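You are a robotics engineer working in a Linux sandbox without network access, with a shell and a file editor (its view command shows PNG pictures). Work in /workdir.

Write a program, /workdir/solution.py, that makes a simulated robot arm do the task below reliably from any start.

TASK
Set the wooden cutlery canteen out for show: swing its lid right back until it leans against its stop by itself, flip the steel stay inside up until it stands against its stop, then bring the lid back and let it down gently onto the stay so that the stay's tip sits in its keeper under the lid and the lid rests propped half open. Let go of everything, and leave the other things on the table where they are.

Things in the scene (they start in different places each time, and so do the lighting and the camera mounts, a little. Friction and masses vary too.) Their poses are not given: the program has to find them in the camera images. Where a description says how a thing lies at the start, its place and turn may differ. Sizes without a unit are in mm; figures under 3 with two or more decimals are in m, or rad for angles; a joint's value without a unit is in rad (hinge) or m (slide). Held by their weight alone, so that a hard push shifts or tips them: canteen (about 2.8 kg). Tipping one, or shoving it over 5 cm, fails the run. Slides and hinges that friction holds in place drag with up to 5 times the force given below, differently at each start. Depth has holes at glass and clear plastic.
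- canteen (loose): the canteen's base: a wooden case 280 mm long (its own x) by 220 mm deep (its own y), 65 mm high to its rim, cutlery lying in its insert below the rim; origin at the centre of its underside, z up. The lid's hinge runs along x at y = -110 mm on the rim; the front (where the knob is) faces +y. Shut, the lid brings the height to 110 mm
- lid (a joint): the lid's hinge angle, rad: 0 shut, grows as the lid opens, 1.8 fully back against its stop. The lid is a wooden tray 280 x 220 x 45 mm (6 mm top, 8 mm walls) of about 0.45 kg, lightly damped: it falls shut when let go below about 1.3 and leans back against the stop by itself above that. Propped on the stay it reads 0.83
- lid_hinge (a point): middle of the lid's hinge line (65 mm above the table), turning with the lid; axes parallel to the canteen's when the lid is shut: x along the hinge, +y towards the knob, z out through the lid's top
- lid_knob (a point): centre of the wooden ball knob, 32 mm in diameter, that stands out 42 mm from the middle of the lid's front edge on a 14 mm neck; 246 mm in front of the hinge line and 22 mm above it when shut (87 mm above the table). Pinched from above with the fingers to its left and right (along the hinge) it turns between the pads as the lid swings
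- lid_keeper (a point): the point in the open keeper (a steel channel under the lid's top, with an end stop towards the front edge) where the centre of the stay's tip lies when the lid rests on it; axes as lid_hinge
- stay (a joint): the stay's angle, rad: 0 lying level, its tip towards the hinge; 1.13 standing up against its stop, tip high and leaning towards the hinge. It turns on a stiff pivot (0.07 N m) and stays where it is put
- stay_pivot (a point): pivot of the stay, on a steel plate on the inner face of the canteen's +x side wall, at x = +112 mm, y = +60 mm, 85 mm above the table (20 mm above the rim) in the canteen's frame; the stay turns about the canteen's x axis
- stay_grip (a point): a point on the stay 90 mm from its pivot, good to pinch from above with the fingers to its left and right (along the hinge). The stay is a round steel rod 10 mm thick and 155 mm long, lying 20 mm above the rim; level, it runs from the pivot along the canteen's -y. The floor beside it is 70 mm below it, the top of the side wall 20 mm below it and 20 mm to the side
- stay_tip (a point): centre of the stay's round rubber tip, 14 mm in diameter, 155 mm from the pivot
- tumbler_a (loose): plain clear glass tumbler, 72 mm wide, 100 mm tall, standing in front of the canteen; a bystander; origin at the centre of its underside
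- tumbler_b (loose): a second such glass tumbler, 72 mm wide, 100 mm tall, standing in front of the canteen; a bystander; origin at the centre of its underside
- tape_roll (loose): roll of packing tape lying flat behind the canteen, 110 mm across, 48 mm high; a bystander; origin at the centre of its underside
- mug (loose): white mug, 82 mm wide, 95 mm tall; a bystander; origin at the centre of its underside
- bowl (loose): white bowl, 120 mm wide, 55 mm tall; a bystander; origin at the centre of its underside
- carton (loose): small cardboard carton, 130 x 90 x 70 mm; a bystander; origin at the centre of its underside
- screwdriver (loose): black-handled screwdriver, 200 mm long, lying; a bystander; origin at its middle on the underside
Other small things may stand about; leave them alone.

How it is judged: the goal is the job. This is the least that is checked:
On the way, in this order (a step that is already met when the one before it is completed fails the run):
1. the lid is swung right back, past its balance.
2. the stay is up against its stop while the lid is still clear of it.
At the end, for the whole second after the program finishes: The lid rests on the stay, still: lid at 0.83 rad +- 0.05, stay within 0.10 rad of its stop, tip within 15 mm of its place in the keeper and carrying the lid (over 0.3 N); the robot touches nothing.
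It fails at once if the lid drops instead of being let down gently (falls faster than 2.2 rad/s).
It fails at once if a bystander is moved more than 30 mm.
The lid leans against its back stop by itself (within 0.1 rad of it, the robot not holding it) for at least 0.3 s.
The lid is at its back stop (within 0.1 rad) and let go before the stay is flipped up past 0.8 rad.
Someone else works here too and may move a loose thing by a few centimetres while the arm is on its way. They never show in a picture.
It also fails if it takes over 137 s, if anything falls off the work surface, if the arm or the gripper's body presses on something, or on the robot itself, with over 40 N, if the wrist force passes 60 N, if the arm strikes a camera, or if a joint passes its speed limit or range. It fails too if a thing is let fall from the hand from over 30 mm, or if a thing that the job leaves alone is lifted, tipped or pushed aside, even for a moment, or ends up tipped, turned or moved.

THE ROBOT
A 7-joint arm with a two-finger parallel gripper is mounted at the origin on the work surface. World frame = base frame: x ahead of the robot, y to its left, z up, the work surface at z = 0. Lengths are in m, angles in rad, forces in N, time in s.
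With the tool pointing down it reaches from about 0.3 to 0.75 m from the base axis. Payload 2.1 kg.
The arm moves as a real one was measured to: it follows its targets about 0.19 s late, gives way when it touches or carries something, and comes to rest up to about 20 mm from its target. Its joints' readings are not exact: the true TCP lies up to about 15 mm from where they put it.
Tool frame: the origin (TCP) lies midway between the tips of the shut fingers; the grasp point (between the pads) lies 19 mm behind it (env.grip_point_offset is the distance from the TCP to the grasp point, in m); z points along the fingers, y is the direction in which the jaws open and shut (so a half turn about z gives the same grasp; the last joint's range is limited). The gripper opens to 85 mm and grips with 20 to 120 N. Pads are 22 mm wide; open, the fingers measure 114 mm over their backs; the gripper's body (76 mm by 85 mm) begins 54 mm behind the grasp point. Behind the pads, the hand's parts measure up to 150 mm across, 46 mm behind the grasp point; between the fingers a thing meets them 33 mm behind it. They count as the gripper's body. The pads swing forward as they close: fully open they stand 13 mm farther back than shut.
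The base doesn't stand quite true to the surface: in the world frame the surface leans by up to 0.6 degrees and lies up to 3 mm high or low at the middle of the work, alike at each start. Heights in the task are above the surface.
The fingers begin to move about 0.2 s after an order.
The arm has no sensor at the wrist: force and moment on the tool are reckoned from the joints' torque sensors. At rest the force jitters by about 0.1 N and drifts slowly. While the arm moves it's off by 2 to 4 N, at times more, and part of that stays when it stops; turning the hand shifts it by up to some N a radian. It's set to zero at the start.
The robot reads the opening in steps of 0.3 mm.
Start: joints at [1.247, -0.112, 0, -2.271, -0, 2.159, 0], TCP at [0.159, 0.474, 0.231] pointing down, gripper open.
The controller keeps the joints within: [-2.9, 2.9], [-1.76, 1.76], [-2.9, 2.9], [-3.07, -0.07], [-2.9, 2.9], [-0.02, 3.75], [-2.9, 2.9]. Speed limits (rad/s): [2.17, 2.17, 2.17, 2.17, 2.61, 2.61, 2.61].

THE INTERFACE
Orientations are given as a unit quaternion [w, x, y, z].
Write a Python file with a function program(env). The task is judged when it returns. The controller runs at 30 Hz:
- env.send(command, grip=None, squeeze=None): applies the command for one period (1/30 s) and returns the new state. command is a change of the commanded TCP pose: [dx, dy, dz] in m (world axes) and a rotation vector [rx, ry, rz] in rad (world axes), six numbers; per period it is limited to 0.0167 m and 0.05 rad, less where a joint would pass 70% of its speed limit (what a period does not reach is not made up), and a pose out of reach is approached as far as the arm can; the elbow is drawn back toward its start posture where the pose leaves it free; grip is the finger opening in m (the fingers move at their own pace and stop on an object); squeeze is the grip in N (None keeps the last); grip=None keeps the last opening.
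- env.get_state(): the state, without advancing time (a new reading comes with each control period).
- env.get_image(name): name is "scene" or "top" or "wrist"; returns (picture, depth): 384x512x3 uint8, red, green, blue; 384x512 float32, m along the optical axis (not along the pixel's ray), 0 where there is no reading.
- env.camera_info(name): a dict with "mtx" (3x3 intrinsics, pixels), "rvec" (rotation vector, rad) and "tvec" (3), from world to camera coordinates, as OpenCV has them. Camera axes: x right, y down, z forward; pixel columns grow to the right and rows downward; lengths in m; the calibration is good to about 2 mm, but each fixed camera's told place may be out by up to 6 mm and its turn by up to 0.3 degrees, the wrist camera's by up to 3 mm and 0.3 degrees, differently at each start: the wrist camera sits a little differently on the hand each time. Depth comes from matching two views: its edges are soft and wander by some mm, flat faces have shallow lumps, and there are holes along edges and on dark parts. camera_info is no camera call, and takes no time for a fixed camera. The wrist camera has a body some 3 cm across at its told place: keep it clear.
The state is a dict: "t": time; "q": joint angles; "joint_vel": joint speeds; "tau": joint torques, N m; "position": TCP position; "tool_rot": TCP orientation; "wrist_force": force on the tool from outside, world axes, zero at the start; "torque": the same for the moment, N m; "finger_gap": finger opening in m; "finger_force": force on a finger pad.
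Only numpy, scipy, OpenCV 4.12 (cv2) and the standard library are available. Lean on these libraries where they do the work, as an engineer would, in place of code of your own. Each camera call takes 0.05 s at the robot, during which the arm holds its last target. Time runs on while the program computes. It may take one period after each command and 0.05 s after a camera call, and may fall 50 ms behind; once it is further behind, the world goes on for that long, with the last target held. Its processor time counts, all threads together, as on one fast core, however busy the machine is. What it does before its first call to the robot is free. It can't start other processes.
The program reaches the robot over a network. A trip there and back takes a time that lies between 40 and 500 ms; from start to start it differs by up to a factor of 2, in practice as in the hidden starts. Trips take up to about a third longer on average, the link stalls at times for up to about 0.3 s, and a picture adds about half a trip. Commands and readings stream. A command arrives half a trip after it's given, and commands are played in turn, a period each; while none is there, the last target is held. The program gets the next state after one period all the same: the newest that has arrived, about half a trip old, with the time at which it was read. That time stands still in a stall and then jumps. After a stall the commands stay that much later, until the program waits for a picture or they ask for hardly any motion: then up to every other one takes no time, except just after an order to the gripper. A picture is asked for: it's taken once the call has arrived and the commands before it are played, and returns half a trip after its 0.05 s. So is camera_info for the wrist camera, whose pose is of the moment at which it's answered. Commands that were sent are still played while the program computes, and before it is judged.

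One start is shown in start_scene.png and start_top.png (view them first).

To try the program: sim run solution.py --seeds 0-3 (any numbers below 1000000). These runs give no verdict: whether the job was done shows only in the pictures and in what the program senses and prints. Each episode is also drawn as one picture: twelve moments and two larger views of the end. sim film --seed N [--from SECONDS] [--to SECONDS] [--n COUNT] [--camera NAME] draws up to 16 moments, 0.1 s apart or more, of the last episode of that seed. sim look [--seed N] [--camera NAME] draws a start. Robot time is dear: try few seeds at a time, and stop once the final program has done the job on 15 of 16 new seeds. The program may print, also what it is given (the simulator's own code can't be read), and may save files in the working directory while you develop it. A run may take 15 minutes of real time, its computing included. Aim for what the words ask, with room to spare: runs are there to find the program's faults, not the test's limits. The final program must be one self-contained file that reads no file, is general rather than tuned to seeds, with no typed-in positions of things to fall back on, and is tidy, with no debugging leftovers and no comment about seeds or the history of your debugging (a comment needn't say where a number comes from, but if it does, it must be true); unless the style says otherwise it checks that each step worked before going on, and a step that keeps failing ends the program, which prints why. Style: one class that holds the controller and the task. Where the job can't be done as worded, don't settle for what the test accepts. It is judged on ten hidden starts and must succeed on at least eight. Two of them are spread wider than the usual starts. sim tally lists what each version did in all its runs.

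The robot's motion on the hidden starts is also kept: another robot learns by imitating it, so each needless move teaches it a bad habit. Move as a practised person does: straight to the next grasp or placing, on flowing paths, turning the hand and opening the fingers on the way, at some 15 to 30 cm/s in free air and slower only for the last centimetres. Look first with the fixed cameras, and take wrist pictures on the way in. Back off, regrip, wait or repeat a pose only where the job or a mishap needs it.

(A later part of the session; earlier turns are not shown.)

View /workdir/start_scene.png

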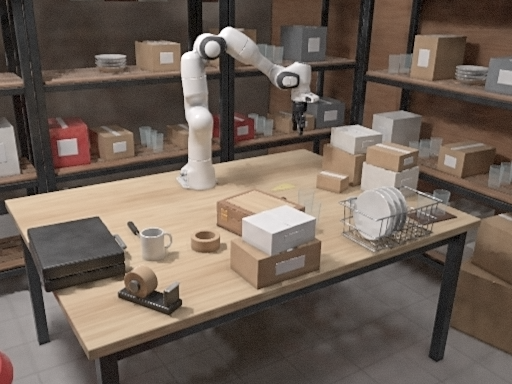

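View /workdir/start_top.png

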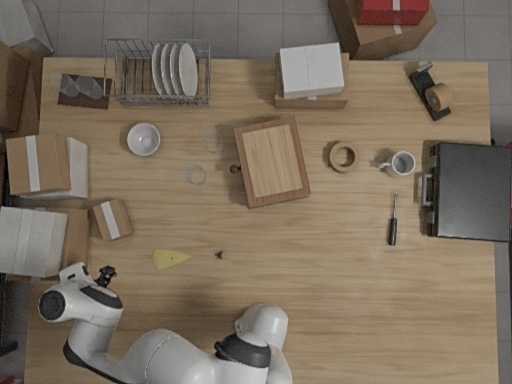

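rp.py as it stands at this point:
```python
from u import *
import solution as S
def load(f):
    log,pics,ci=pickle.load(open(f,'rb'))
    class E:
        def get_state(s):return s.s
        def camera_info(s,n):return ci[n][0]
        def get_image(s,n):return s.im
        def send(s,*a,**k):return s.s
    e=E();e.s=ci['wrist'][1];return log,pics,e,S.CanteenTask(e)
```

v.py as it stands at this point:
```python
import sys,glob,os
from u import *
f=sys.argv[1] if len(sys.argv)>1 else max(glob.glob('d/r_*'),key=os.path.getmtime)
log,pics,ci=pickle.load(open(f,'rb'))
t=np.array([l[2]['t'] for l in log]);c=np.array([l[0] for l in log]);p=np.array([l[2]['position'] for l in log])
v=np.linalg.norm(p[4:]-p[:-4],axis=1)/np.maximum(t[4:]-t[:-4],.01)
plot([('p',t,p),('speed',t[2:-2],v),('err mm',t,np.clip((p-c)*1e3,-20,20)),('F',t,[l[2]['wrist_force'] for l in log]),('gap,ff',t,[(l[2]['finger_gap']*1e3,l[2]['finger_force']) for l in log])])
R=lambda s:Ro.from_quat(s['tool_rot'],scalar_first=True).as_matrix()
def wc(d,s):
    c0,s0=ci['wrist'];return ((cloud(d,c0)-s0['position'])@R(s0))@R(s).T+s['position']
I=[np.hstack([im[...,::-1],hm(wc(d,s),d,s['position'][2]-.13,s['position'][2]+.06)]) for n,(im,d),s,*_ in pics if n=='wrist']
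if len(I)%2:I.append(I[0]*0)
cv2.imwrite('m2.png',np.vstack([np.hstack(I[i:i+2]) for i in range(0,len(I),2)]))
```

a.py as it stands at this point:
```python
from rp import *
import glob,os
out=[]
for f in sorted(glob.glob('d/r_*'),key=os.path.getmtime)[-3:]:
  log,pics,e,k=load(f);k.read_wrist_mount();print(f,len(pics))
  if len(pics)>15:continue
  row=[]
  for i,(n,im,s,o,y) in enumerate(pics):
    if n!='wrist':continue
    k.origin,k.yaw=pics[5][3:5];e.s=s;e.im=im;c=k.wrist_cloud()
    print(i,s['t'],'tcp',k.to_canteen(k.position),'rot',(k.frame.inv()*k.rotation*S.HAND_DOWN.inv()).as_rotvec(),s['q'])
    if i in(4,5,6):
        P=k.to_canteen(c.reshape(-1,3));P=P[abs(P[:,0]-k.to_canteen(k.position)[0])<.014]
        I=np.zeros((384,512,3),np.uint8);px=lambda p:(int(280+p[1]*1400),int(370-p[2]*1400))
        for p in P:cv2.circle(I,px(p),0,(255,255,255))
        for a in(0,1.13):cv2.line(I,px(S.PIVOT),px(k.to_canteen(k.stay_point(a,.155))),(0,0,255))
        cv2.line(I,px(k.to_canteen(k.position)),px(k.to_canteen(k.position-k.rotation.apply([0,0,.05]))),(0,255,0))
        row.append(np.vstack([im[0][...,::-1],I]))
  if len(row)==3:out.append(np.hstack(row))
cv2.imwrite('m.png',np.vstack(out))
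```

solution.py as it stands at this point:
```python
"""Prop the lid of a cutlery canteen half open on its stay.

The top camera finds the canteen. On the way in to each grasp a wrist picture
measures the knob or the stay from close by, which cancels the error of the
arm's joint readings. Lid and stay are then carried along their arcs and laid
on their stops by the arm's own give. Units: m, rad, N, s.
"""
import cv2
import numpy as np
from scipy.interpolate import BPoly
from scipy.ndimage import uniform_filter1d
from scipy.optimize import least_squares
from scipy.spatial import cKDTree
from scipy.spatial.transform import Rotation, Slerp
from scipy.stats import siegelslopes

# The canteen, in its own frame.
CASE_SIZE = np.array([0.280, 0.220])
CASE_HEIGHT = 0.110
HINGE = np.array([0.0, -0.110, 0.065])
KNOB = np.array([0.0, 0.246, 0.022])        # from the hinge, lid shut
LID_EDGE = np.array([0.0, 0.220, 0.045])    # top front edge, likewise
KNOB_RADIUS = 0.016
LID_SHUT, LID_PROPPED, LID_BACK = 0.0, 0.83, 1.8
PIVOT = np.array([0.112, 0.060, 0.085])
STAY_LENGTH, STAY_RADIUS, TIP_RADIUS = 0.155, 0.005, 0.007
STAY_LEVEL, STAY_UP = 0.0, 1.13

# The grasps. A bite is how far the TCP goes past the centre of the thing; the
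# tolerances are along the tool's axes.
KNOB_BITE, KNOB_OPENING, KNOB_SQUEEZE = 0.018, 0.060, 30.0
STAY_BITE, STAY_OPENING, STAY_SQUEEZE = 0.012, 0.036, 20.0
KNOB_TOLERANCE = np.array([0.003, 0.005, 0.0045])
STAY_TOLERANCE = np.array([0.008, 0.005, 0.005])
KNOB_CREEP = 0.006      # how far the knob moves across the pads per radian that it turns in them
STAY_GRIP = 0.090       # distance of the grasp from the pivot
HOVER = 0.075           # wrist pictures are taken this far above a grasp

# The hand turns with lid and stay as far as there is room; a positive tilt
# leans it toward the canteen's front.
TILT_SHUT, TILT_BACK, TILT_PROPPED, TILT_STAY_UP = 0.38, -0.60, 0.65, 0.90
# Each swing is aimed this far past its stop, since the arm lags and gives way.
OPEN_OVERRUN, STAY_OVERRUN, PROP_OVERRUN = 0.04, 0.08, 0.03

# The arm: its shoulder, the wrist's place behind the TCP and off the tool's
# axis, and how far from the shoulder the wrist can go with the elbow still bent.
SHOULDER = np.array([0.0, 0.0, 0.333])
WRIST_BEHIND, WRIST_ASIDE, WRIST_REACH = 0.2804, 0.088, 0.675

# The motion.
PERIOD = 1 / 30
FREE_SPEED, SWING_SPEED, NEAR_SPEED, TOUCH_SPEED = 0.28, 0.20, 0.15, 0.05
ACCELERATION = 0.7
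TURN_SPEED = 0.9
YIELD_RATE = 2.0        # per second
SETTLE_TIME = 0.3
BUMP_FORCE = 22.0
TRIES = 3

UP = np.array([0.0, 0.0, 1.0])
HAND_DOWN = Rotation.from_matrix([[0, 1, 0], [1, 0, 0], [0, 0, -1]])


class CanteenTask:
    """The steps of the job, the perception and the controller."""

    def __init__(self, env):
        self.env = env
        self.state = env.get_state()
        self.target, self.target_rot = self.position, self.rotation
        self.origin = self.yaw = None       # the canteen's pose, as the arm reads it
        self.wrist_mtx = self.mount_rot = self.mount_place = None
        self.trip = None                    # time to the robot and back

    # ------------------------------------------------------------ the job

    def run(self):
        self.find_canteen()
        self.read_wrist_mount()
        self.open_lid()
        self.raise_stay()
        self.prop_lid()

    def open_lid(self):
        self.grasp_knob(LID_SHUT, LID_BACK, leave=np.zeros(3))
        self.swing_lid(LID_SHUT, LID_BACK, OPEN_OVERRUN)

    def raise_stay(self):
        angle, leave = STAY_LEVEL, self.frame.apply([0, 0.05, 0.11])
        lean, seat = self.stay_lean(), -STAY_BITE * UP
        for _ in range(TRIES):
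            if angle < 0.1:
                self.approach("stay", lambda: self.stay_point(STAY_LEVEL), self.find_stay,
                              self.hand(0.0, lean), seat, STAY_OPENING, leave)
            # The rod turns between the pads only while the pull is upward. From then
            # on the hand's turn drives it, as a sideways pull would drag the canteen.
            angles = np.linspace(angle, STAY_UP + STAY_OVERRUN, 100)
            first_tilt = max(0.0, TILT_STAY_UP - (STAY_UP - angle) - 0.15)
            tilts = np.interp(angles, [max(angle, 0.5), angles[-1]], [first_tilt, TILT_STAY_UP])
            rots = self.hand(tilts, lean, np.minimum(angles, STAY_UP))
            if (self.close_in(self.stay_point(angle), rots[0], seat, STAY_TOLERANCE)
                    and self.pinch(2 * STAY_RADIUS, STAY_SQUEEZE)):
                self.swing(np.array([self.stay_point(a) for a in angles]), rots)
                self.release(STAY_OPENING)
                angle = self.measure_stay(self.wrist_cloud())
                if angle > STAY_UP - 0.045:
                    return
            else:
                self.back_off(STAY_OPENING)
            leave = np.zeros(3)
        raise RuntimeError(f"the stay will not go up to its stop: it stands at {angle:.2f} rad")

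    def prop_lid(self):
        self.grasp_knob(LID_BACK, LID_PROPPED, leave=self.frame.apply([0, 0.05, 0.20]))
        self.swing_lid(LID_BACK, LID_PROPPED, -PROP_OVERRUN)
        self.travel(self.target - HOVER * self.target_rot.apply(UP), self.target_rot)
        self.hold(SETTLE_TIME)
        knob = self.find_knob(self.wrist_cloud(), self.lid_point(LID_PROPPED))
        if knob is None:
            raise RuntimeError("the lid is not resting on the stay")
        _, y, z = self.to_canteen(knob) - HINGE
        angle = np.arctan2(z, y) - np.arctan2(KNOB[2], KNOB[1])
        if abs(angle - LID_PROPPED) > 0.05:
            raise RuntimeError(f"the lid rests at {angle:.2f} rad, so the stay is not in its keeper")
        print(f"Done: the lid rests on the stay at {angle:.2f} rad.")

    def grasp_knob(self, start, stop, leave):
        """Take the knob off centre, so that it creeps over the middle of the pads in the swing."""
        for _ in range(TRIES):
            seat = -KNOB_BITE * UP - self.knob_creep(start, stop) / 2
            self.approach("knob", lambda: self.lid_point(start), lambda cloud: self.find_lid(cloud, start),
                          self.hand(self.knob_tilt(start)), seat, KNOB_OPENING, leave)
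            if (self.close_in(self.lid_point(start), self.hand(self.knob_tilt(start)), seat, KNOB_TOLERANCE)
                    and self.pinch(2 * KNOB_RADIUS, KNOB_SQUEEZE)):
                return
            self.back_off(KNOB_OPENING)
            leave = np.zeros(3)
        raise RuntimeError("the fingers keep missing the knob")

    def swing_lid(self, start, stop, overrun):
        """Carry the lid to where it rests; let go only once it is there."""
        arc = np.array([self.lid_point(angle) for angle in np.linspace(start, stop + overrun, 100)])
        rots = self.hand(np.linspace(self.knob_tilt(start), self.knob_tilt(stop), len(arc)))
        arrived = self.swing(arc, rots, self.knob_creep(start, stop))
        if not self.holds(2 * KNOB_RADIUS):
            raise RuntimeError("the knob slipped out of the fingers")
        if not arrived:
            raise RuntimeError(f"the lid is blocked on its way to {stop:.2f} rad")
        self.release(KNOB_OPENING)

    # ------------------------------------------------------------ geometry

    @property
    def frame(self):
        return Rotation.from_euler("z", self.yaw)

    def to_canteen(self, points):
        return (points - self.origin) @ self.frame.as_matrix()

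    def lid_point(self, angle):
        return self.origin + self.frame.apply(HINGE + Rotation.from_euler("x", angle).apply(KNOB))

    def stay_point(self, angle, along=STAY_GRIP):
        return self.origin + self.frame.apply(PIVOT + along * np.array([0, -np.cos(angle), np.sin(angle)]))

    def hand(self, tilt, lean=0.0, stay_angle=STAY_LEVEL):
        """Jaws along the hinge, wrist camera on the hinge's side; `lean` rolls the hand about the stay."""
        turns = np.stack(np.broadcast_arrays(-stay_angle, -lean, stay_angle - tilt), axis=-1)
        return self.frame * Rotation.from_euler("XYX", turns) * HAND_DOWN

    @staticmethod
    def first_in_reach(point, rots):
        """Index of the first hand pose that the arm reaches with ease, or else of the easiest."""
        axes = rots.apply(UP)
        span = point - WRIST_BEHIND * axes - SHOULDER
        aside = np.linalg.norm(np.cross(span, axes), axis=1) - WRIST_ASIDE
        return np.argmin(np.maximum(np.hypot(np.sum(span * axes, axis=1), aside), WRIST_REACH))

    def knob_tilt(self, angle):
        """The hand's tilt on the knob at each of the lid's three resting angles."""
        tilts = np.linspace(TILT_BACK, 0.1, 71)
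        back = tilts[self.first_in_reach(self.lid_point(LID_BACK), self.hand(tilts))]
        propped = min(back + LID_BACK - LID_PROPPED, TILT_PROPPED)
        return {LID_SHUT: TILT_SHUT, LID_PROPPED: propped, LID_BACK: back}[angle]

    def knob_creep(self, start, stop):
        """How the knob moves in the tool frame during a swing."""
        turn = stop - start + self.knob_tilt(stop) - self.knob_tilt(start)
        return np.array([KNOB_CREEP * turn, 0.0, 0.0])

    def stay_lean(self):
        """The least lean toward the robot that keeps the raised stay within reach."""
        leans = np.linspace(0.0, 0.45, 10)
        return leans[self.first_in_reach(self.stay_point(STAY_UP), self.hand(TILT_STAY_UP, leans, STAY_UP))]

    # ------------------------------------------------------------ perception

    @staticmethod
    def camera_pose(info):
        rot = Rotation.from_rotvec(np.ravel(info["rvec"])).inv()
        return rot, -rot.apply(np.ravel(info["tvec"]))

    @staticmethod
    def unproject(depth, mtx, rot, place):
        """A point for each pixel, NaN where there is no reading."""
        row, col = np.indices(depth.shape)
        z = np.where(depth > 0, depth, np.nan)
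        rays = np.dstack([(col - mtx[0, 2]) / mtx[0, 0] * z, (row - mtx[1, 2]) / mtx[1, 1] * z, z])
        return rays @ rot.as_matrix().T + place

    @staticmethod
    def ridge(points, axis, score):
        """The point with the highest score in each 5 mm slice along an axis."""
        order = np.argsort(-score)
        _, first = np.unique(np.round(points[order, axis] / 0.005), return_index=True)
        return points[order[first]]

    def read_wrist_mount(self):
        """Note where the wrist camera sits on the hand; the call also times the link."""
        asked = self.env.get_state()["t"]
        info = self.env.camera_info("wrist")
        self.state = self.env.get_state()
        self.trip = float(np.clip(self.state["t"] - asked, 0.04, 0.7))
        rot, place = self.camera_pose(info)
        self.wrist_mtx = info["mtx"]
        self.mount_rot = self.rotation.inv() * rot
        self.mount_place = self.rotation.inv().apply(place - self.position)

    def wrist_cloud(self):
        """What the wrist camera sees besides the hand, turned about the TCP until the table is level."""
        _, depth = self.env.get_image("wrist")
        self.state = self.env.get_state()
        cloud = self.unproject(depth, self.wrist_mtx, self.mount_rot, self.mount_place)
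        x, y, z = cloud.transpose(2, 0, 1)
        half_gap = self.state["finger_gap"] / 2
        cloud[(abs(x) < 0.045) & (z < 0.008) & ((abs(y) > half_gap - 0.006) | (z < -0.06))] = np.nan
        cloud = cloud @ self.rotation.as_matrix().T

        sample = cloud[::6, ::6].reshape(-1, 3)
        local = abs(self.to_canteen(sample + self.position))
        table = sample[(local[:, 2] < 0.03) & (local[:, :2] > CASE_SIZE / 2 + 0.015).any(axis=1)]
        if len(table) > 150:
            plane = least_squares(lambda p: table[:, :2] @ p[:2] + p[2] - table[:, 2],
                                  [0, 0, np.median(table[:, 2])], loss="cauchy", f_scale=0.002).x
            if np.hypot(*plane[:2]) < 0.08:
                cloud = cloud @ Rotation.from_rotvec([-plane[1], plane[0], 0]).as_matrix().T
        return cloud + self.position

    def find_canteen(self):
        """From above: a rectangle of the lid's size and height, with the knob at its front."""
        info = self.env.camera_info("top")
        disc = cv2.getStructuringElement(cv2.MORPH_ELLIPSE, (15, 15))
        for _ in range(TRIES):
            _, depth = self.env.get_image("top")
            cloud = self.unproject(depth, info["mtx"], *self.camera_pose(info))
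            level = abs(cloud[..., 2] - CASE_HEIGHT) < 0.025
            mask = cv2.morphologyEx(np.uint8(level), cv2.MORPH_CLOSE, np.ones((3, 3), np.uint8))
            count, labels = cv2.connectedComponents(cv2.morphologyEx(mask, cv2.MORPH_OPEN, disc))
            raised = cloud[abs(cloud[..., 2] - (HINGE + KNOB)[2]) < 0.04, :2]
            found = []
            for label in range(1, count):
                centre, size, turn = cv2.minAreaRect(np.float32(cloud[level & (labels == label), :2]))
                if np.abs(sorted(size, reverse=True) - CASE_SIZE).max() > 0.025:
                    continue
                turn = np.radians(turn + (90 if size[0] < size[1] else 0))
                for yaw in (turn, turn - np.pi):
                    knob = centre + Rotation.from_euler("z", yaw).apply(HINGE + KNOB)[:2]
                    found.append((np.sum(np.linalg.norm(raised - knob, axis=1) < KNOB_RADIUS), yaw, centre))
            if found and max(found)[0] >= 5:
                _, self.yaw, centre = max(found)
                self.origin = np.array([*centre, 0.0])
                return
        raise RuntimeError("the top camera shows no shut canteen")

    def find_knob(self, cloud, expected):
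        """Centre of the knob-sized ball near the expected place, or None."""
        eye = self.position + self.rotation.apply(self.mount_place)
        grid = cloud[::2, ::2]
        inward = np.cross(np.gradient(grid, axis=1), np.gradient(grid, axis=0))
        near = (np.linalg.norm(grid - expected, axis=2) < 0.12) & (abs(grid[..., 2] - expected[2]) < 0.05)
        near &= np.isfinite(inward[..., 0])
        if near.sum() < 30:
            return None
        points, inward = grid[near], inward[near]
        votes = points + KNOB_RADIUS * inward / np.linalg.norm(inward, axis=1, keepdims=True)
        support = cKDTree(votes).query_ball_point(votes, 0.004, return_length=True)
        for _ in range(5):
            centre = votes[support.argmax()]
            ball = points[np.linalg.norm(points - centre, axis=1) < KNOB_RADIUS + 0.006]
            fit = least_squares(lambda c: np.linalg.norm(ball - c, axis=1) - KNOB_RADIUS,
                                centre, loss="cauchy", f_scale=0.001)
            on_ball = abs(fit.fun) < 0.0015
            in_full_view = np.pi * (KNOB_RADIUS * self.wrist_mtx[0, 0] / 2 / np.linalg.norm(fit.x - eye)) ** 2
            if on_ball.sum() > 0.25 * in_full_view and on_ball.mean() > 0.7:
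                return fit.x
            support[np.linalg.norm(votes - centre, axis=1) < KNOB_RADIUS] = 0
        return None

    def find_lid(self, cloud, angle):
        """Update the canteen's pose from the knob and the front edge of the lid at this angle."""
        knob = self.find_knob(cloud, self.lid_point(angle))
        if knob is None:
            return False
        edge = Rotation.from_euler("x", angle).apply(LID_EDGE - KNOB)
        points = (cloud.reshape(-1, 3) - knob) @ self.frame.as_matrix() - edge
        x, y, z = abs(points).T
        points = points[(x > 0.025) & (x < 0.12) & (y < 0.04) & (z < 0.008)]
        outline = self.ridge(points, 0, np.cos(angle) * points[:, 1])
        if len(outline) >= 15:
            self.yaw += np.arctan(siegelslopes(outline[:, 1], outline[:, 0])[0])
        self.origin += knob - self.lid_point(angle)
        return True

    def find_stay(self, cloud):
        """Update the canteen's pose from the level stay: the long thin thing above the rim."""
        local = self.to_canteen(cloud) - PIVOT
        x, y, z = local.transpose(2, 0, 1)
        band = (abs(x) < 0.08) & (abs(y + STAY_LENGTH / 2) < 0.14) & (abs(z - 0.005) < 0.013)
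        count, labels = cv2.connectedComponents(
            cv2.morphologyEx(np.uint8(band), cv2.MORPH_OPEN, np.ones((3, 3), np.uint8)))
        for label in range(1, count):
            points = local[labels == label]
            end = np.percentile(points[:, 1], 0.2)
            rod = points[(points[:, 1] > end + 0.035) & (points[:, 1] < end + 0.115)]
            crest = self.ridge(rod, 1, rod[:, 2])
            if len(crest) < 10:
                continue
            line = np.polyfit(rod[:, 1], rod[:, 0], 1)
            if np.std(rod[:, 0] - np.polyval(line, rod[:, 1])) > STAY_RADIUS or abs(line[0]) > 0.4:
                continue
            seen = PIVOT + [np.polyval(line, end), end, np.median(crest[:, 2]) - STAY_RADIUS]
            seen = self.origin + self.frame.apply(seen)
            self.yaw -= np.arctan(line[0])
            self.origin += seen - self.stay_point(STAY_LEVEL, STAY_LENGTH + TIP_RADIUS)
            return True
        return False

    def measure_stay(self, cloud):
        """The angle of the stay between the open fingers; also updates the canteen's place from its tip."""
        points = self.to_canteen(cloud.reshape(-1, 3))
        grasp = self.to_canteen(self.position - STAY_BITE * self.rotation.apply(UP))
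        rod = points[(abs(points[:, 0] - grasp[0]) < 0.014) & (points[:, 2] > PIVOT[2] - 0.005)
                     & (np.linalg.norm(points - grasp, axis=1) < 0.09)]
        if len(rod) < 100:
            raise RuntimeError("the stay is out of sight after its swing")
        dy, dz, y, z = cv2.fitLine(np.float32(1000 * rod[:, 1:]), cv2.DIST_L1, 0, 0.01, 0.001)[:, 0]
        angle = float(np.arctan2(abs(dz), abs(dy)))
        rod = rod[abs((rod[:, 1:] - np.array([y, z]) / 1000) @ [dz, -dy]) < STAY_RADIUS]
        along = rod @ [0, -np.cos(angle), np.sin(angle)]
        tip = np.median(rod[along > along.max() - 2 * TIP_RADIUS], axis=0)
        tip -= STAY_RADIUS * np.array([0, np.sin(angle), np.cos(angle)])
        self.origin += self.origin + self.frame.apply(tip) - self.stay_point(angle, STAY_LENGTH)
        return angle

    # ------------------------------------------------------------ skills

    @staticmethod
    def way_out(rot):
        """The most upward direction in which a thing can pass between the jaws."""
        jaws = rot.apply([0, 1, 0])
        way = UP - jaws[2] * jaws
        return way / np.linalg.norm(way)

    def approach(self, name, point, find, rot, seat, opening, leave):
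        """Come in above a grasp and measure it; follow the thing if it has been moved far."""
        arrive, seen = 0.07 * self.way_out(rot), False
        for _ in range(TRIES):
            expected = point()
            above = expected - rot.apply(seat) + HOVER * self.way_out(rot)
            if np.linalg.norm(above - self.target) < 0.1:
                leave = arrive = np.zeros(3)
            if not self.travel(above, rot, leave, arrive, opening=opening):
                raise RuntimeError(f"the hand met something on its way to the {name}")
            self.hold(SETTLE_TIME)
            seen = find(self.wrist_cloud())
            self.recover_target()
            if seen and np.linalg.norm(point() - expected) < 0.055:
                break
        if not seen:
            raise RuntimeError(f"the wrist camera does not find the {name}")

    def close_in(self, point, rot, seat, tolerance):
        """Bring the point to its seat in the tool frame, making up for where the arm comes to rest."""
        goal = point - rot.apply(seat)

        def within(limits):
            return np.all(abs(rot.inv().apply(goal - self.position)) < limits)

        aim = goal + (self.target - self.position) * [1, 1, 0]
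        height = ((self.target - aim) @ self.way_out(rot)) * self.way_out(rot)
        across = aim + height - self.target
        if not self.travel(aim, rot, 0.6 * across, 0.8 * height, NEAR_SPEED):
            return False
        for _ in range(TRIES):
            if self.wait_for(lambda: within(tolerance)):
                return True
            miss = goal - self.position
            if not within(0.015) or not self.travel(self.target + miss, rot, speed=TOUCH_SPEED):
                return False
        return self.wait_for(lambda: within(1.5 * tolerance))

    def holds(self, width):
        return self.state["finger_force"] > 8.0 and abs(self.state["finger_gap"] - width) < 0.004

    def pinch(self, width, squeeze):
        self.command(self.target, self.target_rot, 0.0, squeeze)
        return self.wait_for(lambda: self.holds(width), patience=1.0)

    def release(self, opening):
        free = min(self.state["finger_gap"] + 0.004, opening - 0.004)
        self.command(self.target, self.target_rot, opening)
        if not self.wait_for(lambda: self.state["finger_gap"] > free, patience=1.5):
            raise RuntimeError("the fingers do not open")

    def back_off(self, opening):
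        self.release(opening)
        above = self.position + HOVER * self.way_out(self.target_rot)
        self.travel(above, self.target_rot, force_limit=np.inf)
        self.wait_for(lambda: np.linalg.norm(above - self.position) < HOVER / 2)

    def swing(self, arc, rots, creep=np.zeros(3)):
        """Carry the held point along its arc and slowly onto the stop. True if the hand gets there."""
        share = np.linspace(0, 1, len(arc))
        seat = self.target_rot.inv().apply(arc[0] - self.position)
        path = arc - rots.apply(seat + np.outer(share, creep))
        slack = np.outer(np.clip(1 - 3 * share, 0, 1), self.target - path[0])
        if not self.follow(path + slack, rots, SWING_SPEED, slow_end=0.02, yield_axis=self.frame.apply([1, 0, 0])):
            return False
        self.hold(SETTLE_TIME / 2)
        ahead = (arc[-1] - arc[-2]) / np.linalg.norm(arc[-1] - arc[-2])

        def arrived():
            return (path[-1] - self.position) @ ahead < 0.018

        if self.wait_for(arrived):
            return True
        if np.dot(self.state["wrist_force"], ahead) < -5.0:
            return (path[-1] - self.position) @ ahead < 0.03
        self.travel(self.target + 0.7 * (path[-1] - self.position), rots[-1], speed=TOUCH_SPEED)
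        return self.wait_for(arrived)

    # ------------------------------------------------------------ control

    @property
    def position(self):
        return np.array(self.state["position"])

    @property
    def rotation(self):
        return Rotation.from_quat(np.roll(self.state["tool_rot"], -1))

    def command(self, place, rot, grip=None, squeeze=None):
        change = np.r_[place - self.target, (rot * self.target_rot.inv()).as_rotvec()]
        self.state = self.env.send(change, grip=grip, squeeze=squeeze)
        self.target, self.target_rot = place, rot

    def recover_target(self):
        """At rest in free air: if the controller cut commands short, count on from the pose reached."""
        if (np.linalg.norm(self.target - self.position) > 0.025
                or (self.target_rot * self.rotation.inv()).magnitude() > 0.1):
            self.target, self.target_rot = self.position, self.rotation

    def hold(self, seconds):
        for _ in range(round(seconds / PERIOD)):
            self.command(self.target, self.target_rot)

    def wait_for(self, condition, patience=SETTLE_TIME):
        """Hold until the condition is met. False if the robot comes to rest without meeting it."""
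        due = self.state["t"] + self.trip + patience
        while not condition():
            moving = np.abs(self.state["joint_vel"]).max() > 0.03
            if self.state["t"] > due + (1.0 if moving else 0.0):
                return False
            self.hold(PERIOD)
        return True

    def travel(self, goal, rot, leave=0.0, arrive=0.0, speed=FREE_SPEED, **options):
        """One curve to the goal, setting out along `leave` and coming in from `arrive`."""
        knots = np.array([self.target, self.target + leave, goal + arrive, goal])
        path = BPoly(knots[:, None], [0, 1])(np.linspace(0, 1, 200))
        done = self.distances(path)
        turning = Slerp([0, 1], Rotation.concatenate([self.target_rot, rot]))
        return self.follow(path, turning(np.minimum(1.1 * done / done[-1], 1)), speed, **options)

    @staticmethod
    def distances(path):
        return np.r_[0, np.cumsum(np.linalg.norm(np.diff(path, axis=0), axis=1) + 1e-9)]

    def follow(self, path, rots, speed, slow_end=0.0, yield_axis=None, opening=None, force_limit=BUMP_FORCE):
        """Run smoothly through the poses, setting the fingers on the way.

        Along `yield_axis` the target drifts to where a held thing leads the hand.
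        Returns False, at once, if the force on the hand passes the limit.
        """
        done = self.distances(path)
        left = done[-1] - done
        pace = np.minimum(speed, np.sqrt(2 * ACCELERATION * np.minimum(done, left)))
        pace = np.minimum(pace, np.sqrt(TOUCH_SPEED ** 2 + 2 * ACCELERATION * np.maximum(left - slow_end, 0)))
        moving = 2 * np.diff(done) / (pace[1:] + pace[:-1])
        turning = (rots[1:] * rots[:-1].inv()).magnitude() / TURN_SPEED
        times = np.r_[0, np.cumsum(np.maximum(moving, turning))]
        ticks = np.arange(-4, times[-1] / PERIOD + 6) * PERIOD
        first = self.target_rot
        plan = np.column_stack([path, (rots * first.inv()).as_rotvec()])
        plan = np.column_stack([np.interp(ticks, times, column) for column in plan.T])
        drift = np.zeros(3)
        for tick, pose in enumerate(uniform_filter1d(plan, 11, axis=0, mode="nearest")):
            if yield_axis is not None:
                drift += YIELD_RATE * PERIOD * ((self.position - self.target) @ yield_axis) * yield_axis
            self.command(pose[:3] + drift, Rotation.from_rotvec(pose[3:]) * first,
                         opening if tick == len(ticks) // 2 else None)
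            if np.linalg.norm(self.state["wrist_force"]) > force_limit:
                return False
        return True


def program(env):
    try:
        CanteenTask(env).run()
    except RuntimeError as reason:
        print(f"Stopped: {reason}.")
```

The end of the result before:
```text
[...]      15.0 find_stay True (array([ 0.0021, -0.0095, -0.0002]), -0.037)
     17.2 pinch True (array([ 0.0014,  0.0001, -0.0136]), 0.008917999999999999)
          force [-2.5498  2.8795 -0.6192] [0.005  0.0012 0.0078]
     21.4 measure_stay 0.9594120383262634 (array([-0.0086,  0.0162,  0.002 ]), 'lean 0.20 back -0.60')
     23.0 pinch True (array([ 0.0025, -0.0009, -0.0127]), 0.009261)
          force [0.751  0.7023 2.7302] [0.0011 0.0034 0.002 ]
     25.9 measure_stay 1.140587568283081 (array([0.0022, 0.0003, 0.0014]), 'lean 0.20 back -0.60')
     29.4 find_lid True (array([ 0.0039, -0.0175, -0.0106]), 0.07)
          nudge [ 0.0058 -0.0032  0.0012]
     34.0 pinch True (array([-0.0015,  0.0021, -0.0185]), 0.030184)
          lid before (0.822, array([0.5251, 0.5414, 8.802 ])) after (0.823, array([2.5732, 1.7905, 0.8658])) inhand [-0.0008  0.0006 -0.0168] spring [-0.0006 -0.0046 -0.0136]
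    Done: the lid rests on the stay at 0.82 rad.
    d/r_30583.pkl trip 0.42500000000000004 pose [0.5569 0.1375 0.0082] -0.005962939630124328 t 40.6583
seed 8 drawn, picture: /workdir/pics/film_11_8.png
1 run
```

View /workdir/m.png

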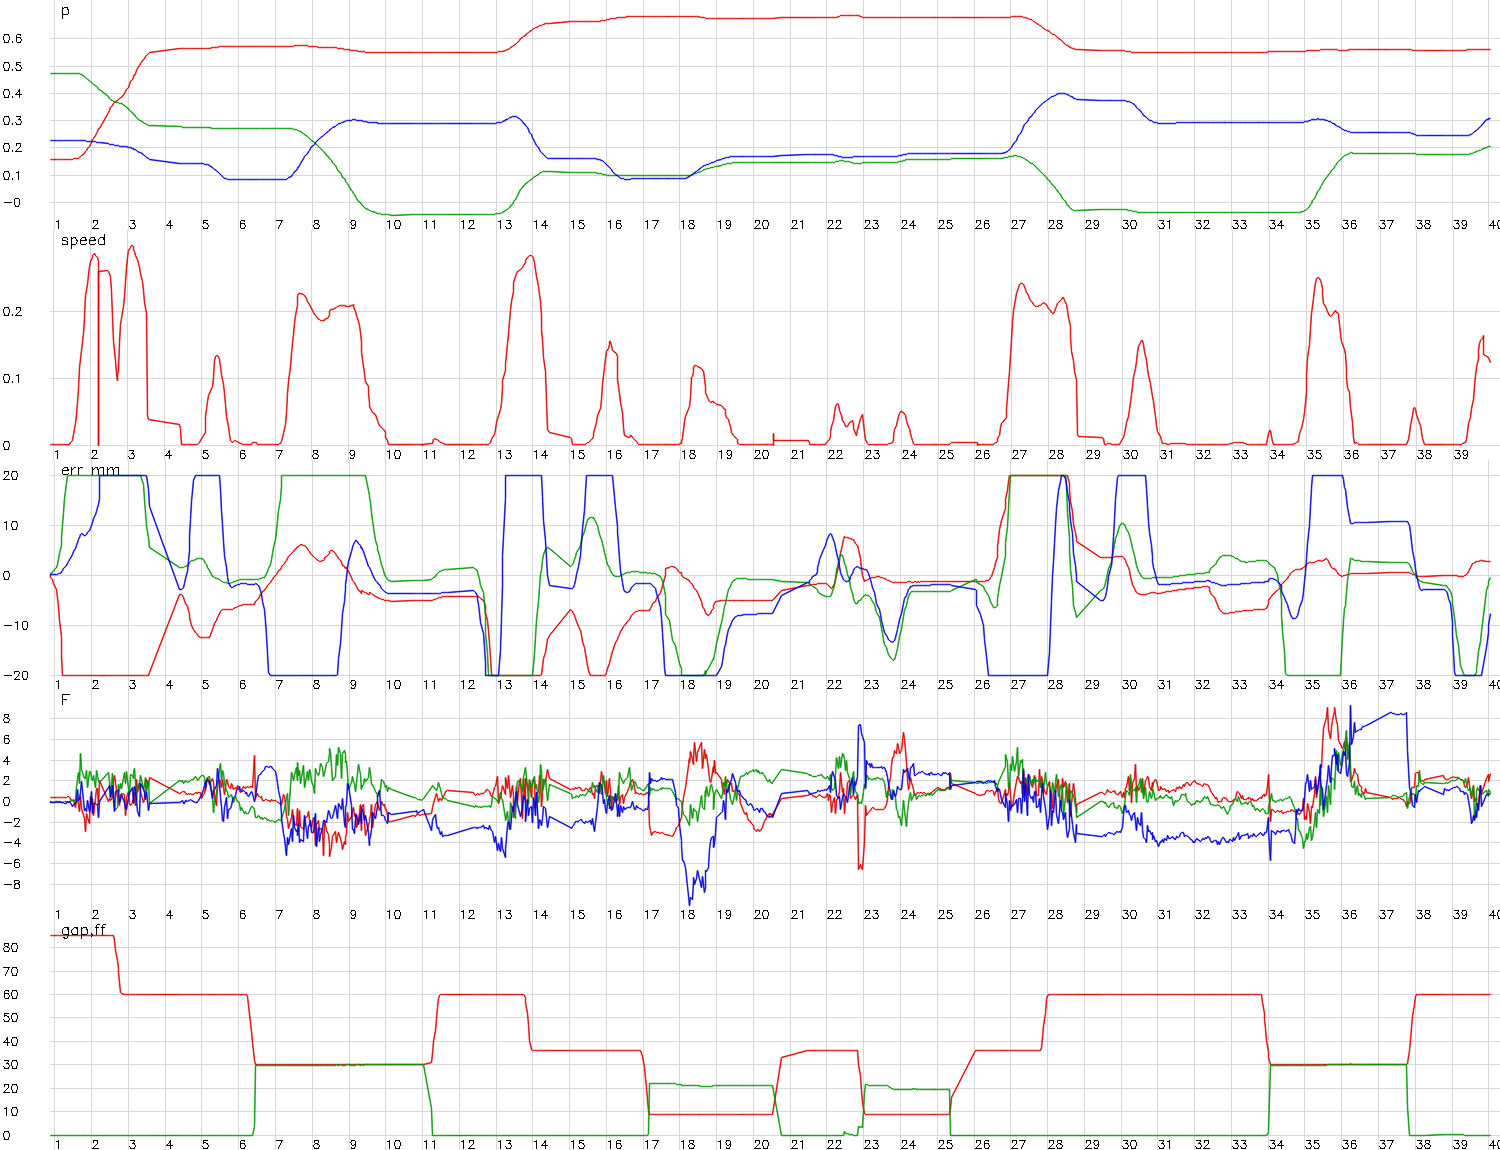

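```bash
cd /workdir; python3 - <<'E'
s=open('solution.py').read()
def between(a,b,new):
    global s
    i=s.index(a);j=s.index(b,i);s=s[:i]+new+s[j:]
def rep(a,b):
    global s
    assert s.count(a)==1,a;s=s.replace(a,b)
between("    def raise_stay(self):","    def prop_lid",'''    def raise_stay(self):
        """The rod locks between the pads, so the hand turns with it all the way."""
        angle, leave = STAY_LEVEL, self.frame.apply([0, 0.05, 0.11])
        lean, seat = self.stay_lean(), -STAY_BITE * UP
        for _ in range(TRIES):
            if angle < 0.1:
                self.approach("stay", lambda: self.stay_point(STAY_LEVEL), self.find_stay,
                              self.stay_hand(STAY_LEVEL, lean), seat, STAY_OPENING, leave)
            if (self.close_in(self.stay_point(angle), self.stay_hand(angle, lean), seat, STAY_TOLERANCE)
                    and self.pinch(2 * STAY_RADIUS, STAY_SQUEEZE)):
                angles = np.linspace(angle, STAY_UP + STAY_OVERRUN, 100)
                self.swing(np.array([self.stay_point(a) for a in angles]), self.stay_hand(angles, lean), 0.008)
                self.release(STAY_OPENING)
                angle = self.measure_stay(self.wrist_cloud())
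                if angle > STAY_UP - 0.04:
                    return
            else:
                self.back_off(STAY_OPENING)
            leave = np.zeros(3)
        raise RuntimeError(f"the stay will not go up to its stop: it stands at {angle:.2f} rad")

''')
between("    def hand(self","    @staticmethod\n    def first_in",'''    def hand(self, tilt):
        """Jaws along the hinge, wrist camera on the hinge's side."""
        return self.frame * Rotation.from_euler("x", -tilt) * HAND_DOWN

    def stay_hand(self, angle, lean):
        """The hand on the stay at this angle, rolled about the rod by `lean`."""
        turns = np.stack(np.broadcast_arrays(angle, lean, TILT_STAY_LEVEL), axis=-1)
        return self.frame * Rotation.from_euler("XYX", -turns) * HAND_DOWN

''')
rep("np.linspace(0.0, 0.45, 10)","np.linspace(0.0, 0.55, 12)")
rep("self.hand(TILT_STAY_UP, leans, STAY_UP)","self.stay_hand(STAY_UP, leans)")
rep("TILT_STAY_UP = 0.38, -0.60, 0.65, 0.90","TILT_STAY_LEVEL = 0.38, -0.60, 0.65, -0.15")
rep("STAY_GRIP = 0.090","STAY_GRIP = 0.065")
rep("self.swing(arc, rots, self.knob_creep","self.swing(arc, rots, 0.02, self.knob_creep")
rep("def swing(self, arc, rots, creep","def swing(self, arc, rots, slow_end, creep")
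rep("slow_end=0.02, yield_axis","slow_end, yield_axis")
rep("def swing_lid(self, start, stop, overrun):","def swing_lid(self, start, stop, overrun, lift=0.0):")
rep("stop + overrun, 100)])\n","stop + overrun, 100)])\n        arc[:, 2] += np.linspace(0.0, lift, len(arc))\n")
rep("-PROP_OVERRUN)","-PROP_OVERRUN, PROP_LIFT)")
rep("0.04, 0.08, 0.03\n","0.04, 0.08, 0.045\nPROP_LIFT = 0.008       # keeps the sagging arm from leaning on the propped lid\n")
open('solution.py','w').write(s)
E
cat > a.py <<'E'
from rp import *
import glob,os
for f in sorted(glob.glob('d/r_*'),key=os.path.getmtime):
  log,pics,e,k=load(f);k.read_wrist_mount()
  t=np.array([l[2]['t'] for l in log]);c=np.array([l[0] for l in log]);p=np.array([l[2]['position'] for l in log])
  for n,i in enumerate([i for i,l in enumerate(log) if l[1]==0.0]):
    s=[x[2] for x in pics if x[2]['t']<=t[i]][-1];j=np.searchsorted(t,s['t'])-1
    m=i
    while log[m][2]['finger_force']<1 and m<len(t)-1:m+=1
    B=Ro.from_euler('z',-np.arctan2(p[i,1],p[i,0]))
    print(f,n,'hover',B.apply(s['position']-c[j])*1e3,'end',B.apply(p[m-2]-c[i])*1e3,'move',B.apply(c[i]-c[j]).round(3))
  for n,im,s,o,y in pics[1:2]:
    T=k.unproject(im[1],k.wrist_mtx,k.mount_rot,k.mount_place).reshape(-1,3);g=s['finger_gap']/2
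    Q=T[(abs(abs(T[:,1])-g-.004)<.003)&(abs(T[:,0])<.02)&(T[:,2]<-0.012)&(T[:,2]>-.04)];print('      padx',np.percentile(Q[:,0],25))
E
cat solution.py harness.txt extra.txt > dev.py; sim run dev.py --seeds 5-6;sim run dev.py --seeds 8; python3 v.py; python3 a.py
```

View /workdir/m.png

```text
seed 5: ran (40.37 s, 0.15 s of it while the program computed)
  peaks (forces smoothed over 0.04 s; joint_speed as a share of its limit): {'wrist_N': 6.29, 'joint_speed': 0.43}
  printed:
      4.5 find_lid True (array([ 0.0074, -0.0067,  0.0108]), 0.026)
      6.8 pinch True (array([-0.0022, -0.001 , -0.02  ]), 0.030184)
          lid before (1.799, array([-1.1384, -2.2731,  1.6795])) after (1.8, array([-0.0326, -3.989 , -0.0048])) inhand [ 0.0014 -0.0011 -0.0195] spring [0.0039 0.0019 0.003 ]
     15.5 find_stay True (array([-0.0041, -0.0098, -0.0007]), -0.024)
     17.7 pinch True (array([ 0.0011, -0.0018, -0.0136]), 0.009261)
          force [ 0.1931  1.4746 -0.1157] [ 0.0002 -0.0031 -0.002 ]
     21.7 measure_stay 1.0848246812820435 (array([0.0005, 0.0124, 0.0009]), 'lean 0.00 back -0.60')
     23.1 pinch True (array([-0.0019, -0.0016, -0.0112]), 0.009261)
          force [ 0.9766 -1.6564 -1.4432] [0.     0.0026 0.0017]
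     26.0 measure_stay 1.1353487968444824 (array([ 0.0017,  0.003 , -0.011 ]), 'lean 0.00 back -0.60')
     29.7 find_lid True (array([-0.0114, -0.016 ,  0.0014]), 0.009)
     31.9 pinch True (array([-0.0017, -0.0021, -0.0199]), 0.030184)
          lid before (0.822, array([ 2.2266, -2.545 ,  5.0978])) after (0.824, array([2.7193, 1.545 , 0.1797])) inhand [-0.0001 -0.001  -0.019 ] spring [-0.0018  0.0061 -0.0115]
    Done: the lid rests on the stay at 0.84 rad.
    d/r_1010.pkl trip 0.35829999999999995 pose [ 0.4864 -0.0639  0.0014] -0.16420390038921073 t 38.8083
seed 6: ran (42.86 s, 0.12 s of it while the program computed)
  peaks (forces smoothed over 0.04 s; joint_speed as a share of its limit): {'wrist_N': 8.23, 'joint_speed': 0.45}
  printed:
      4.3 find_lid True (array([0.0065, 0.0018, 0.013 ]), 0.014)
      6.6 pinch True (array([-0.002 , -0.0011, -0.0192]), 0.030527)
          lid before (1.793, array([-6.4068, -1.0034,  4.4022])) after (1.799, array([-3.4882, -0.8735,  2.2761])) inhand [ 0.0034 -0.0014 -0.0188] spring [ 0.0026  0.0023 -0.0002]
     16.1 find_stay True (array([-0.0046, -0.0115,  0.0012]), -0.026)
     18.5 pinch True (array([-0.0004, -0.0015, -0.0132]), 0.008917999999999999)
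          force [-2.213  -3.8454 -3.4928] [ 0.0008 -0.0004  0.0059]
     22.8 measure_stay 0.9619336128234863 (array([ 0.0007,  0.0158, -0.001 ]), 'lean 0.00 back -0.60')
     24.5 pinch True (array([ 0.0011, -0.0007, -0.0136]), 0.008917999999999999)
          force [-2.0087 -4.4787 -1.0002] [0.0009 0.0021 0.0032]
     27.8 measure_stay 1.1128853559494019 (array([ 0.0005,  0.0029, -0.0059]), 'lean 0.00 back -0.60')
     31.4 find_lid True (array([-0.0086, -0.0192, -0.0011]), 0.029)
     34.0 pinch True (array([-0.0004, -0.0001, -0.0182]), 0.030184)
          lid before (0.828, array([ 0.5573, -1.9261,  4.555 ])) after (0.83, array([-3.2444, -0.9365,  0.336 ])) inhand [ 0.0009 -0.0013 -0.017 ] spring [-0.0018  0.0036 -0.0096]
    Done: the lid rests on the stay at 0.82 rad.
    d/r_21691.pkl trip 0.5 pose [0.4504 0.0221 0.0062] 0.0016098387220679668 t 41.3
seed 5 drawn, picture: /workdir/pics/film_13_5.png
seed 6 drawn, picture: /workdir/pics/film_13_6.png
2 run
seed 8: ran (34.31 s, 0.23 s of it while the program computed)
  peaks (forces smoothed over 0.04 s; joint_speed as a share of its limit): {'wrist_N': 7.08, 'joint_speed': 0.36}
  printed:
      4.2 find_lid True (array([ 0.0053, -0.0004,  0.0156]), 0.022)
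      6.5 pinch True (array([-0.0008,  0.001 , -0.0205]), 0.030184)
          lid before (1.796, array([-1.5067,  0.3013, -1.0265])) after (1.799, array([ 0.6868, -0.2079, -2.4907])) inhand [ 0.0035  0.0008 -0.0195] spring [0.001  0.0026 0.0006]
     15.1 find_stay True (array([ 0.0028, -0.0096, -0.0001]), -0.037)
     17.2 pinch True (array([ 0.0011,  0.0003, -0.0135]), 0.008917999999999999)
          force [-1.9455  2.6534 -0.478 ] [0.0051 0.0033 0.01  ]
     21.4 measure_stay 0.8215904831886292 (array([-0.0058,  0.0185,  0.0007]), 'lean 0.25 back -0.60')
     23.9 pinch True (array([-0.0015, -0.0001, -0.0135]), 0.008917999999999999)
          force [-1.5703 -0.2631  0.5099] [0.0059 0.0054 0.0092]
     27.0 measure_stay 0.8838286399841309 (array([ 0.0009,  0.0131, -0.006 ]), 'lean 0.30 back -0.60')
          nudge [-0.0054  0.0009 -0.0004]
     29.9 pinch True (array([-0.0031,  0.0035, -0.0133]), 0.009261)
          force [-1.2554 -1.2685  0.5778] [0.005  0.0069 0.0084]
     32.8 measure_stay 0.8892367482185364 (array([-0.0003,  0.0142, -0.0078]), 'lean 0.30 back -0.60')
    Stopped: the stay will not go up to its stop: it stands at 0.89 rad.
    d/r_30583.pkl trip 0.42500000000000004 pose [0.5695 0.1834 0.0024] -0.07672328133661759 t 32.8667
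seed 8 drawn, picture: /workdir/pics/film_14_8.png
1 run
d/r_14580.pkl 0 hover [-6.5868 -1.4072 -0.8098] end [-6.9012  0.7154 -0.372 ] move [ 0.014 -0.014 -0.074]
d/r_14580.pkl 1 hover [-2.6476  1.4295 -2.9408] end [-3.9468  0.3995 -0.2333] move [ 0.006 -0.017 -0.056]
d/r_14580.pkl 2 hover [-1.4237  0.3769 -4.9359] end [-2.8754  2.8828 -1.3786] move [ 0.001 -0.004 -0.086]
      padx -0.008904912932711853
d/r_2615.pkl 0 hover [-5.9063  2.961  -2.1004] end [-6.0768  2.1207 -1.1979] move [ 0.019 -0.01  -0.066]
d/r_2615.pkl 1 hover [-6.6648  2.1753 -2.596 ] end [-3.3153 -0.6764 -1.8668] move [ 0.003 -0.012 -0.072]
d/r_2615.pkl 2 hover [ 0.4725 -0.3454 -2.3115] end [ 3.4352 -1.4334 -2.1161] move [ 0.    -0.032 -0.014]
d/r_2615.pkl 3 hover [-1.3823  0.1356 -2.487 ] end [-0.9363  4.3835 -0.6156] move [ 0.011  0.02  -0.085]
      padx -0.011101990968868644
d/r_2718.pkl 0 hover [-7.1994  2.7733 -2.2211] end [-6.5991  1.2077 -1.2446] move [ 0.016  0.    -0.064]
d/r_2718.pkl 1 hover [-3.3103  4.4112 -2.8113] end [-3.9376  3.7384 -2.2962] move [-0.001 -0.016 -0.072]
d/r_2718.pkl 2 hover [ 1.3621  3.1115 -3.7372] end [-0.2178 -3.786  -1.9657] move [ 0.     0.002 -0.007]
d/r_2718.pkl 3 hover [ 0.8515  4.1622 -4.5542] end [ 1.4991  3.9368 -3.0709] move [ 0.003 -0.017 -0.083]
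      padx -0.010572501953029181
d/r_18175.pkl 0 hover [-5.6521  2.5635 -1.7961] end [-3.531   1.5076 -2.3147] move [ 0.003 -0.005 -0.063]
d/r_18175.pkl 1 hover [-6.1241  3.4013 -2.3049] end [-3.4895  2.1445 -2.1069] move [ 0.002 -0.012 -0.073]
d/r_18175.pkl 2 hover [-2.0115 -0.5946 -0.9623] end [ 3.0515 -2.4558 -0.473 ] move [-0.001  0.005 -0.01 ]
d/r_18175.pkl 3 hover [ 2.0431 -2.7321 -4.5092] end [-8.4039  0.4121 -2.3843] move [ 0.003 -0.014 -0.081]
      padx -0.008540866229539978
d/r_1010.pkl 0 hover [-6.1437  2.9861 -1.8541] end [-5.7856  1.7663 -1.9227] move [ 0.011 -0.012 -0.064]
d/r_1010.pkl 1 hover [-5.2519  4.6239 -3.003 ] end [-3.4586  3.8383 -1.6648] move [ 0.001 -0.014 -0.076]
d/r_1010.pkl 2 hover [-1.9884 -0.2364  0.6547] end [ 2.322   1.5668 -0.2158] move [ 0.002  0.008 -0.004]
d/r_1010.pkl 3 hover [-1.8278  0.1442 -5.785 ] end [-0.6784  3.5652 -0.5176] move [-0.004 -0.019 -0.074]
      padx -0.012549467961786482
d/r_21691.pkl 0 hover [-6.2389  2.705  -1.4883] end [-5.7705  1.6586 -0.9067] move [ 0.013 -0.003 -0.062]
d/r_21691.pkl 1 hover [-4.5046  2.3371 -2.3759] end [-3.1934  2.8822 -1.1354] move [-0.001 -0.014 -0.074]
d/r_21691.pkl 2 hover [-0.5446 -0.4862 -0.0023] end [ 4.4715 -2.7864  0.6046] move [ 0.001  0.005 -0.01 ]
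d/r_21691.pkl 3 hover [-0.4599 -1.1461 -4.6539] end [-3.7181 -1.2504 -0.4424] move [-0.002 -0.02  -0.076]
      padx -0.010289558548030514
d/r_30583.pkl 0 hover [-2.8009  3.0443 -2.857 ] end [-5.6932  1.6539 -1.8824] move [ 0.007 -0.006 -0.059]
d/r_30583.pkl 1 hover [-6.6073  2.9342 -2.4849] end [-7.0352  2.3237 -1.6864] move [ 0.021 -0.016 -0.074]
d/r_30583.pkl 2 hover [-1.7387 -0.9234 -2.6894] end [ 2.414  -1.8085 -1.1307] move [ 0.002  0.003 -0.016]
d/r_30583.pkl 3 hover [-2.6429 -0.2755 -3.9809] end [ 2.3889 -0.9088 -2.4764] move [-0.002  0.    -0.018]
      padx -0.00978222849736263
```

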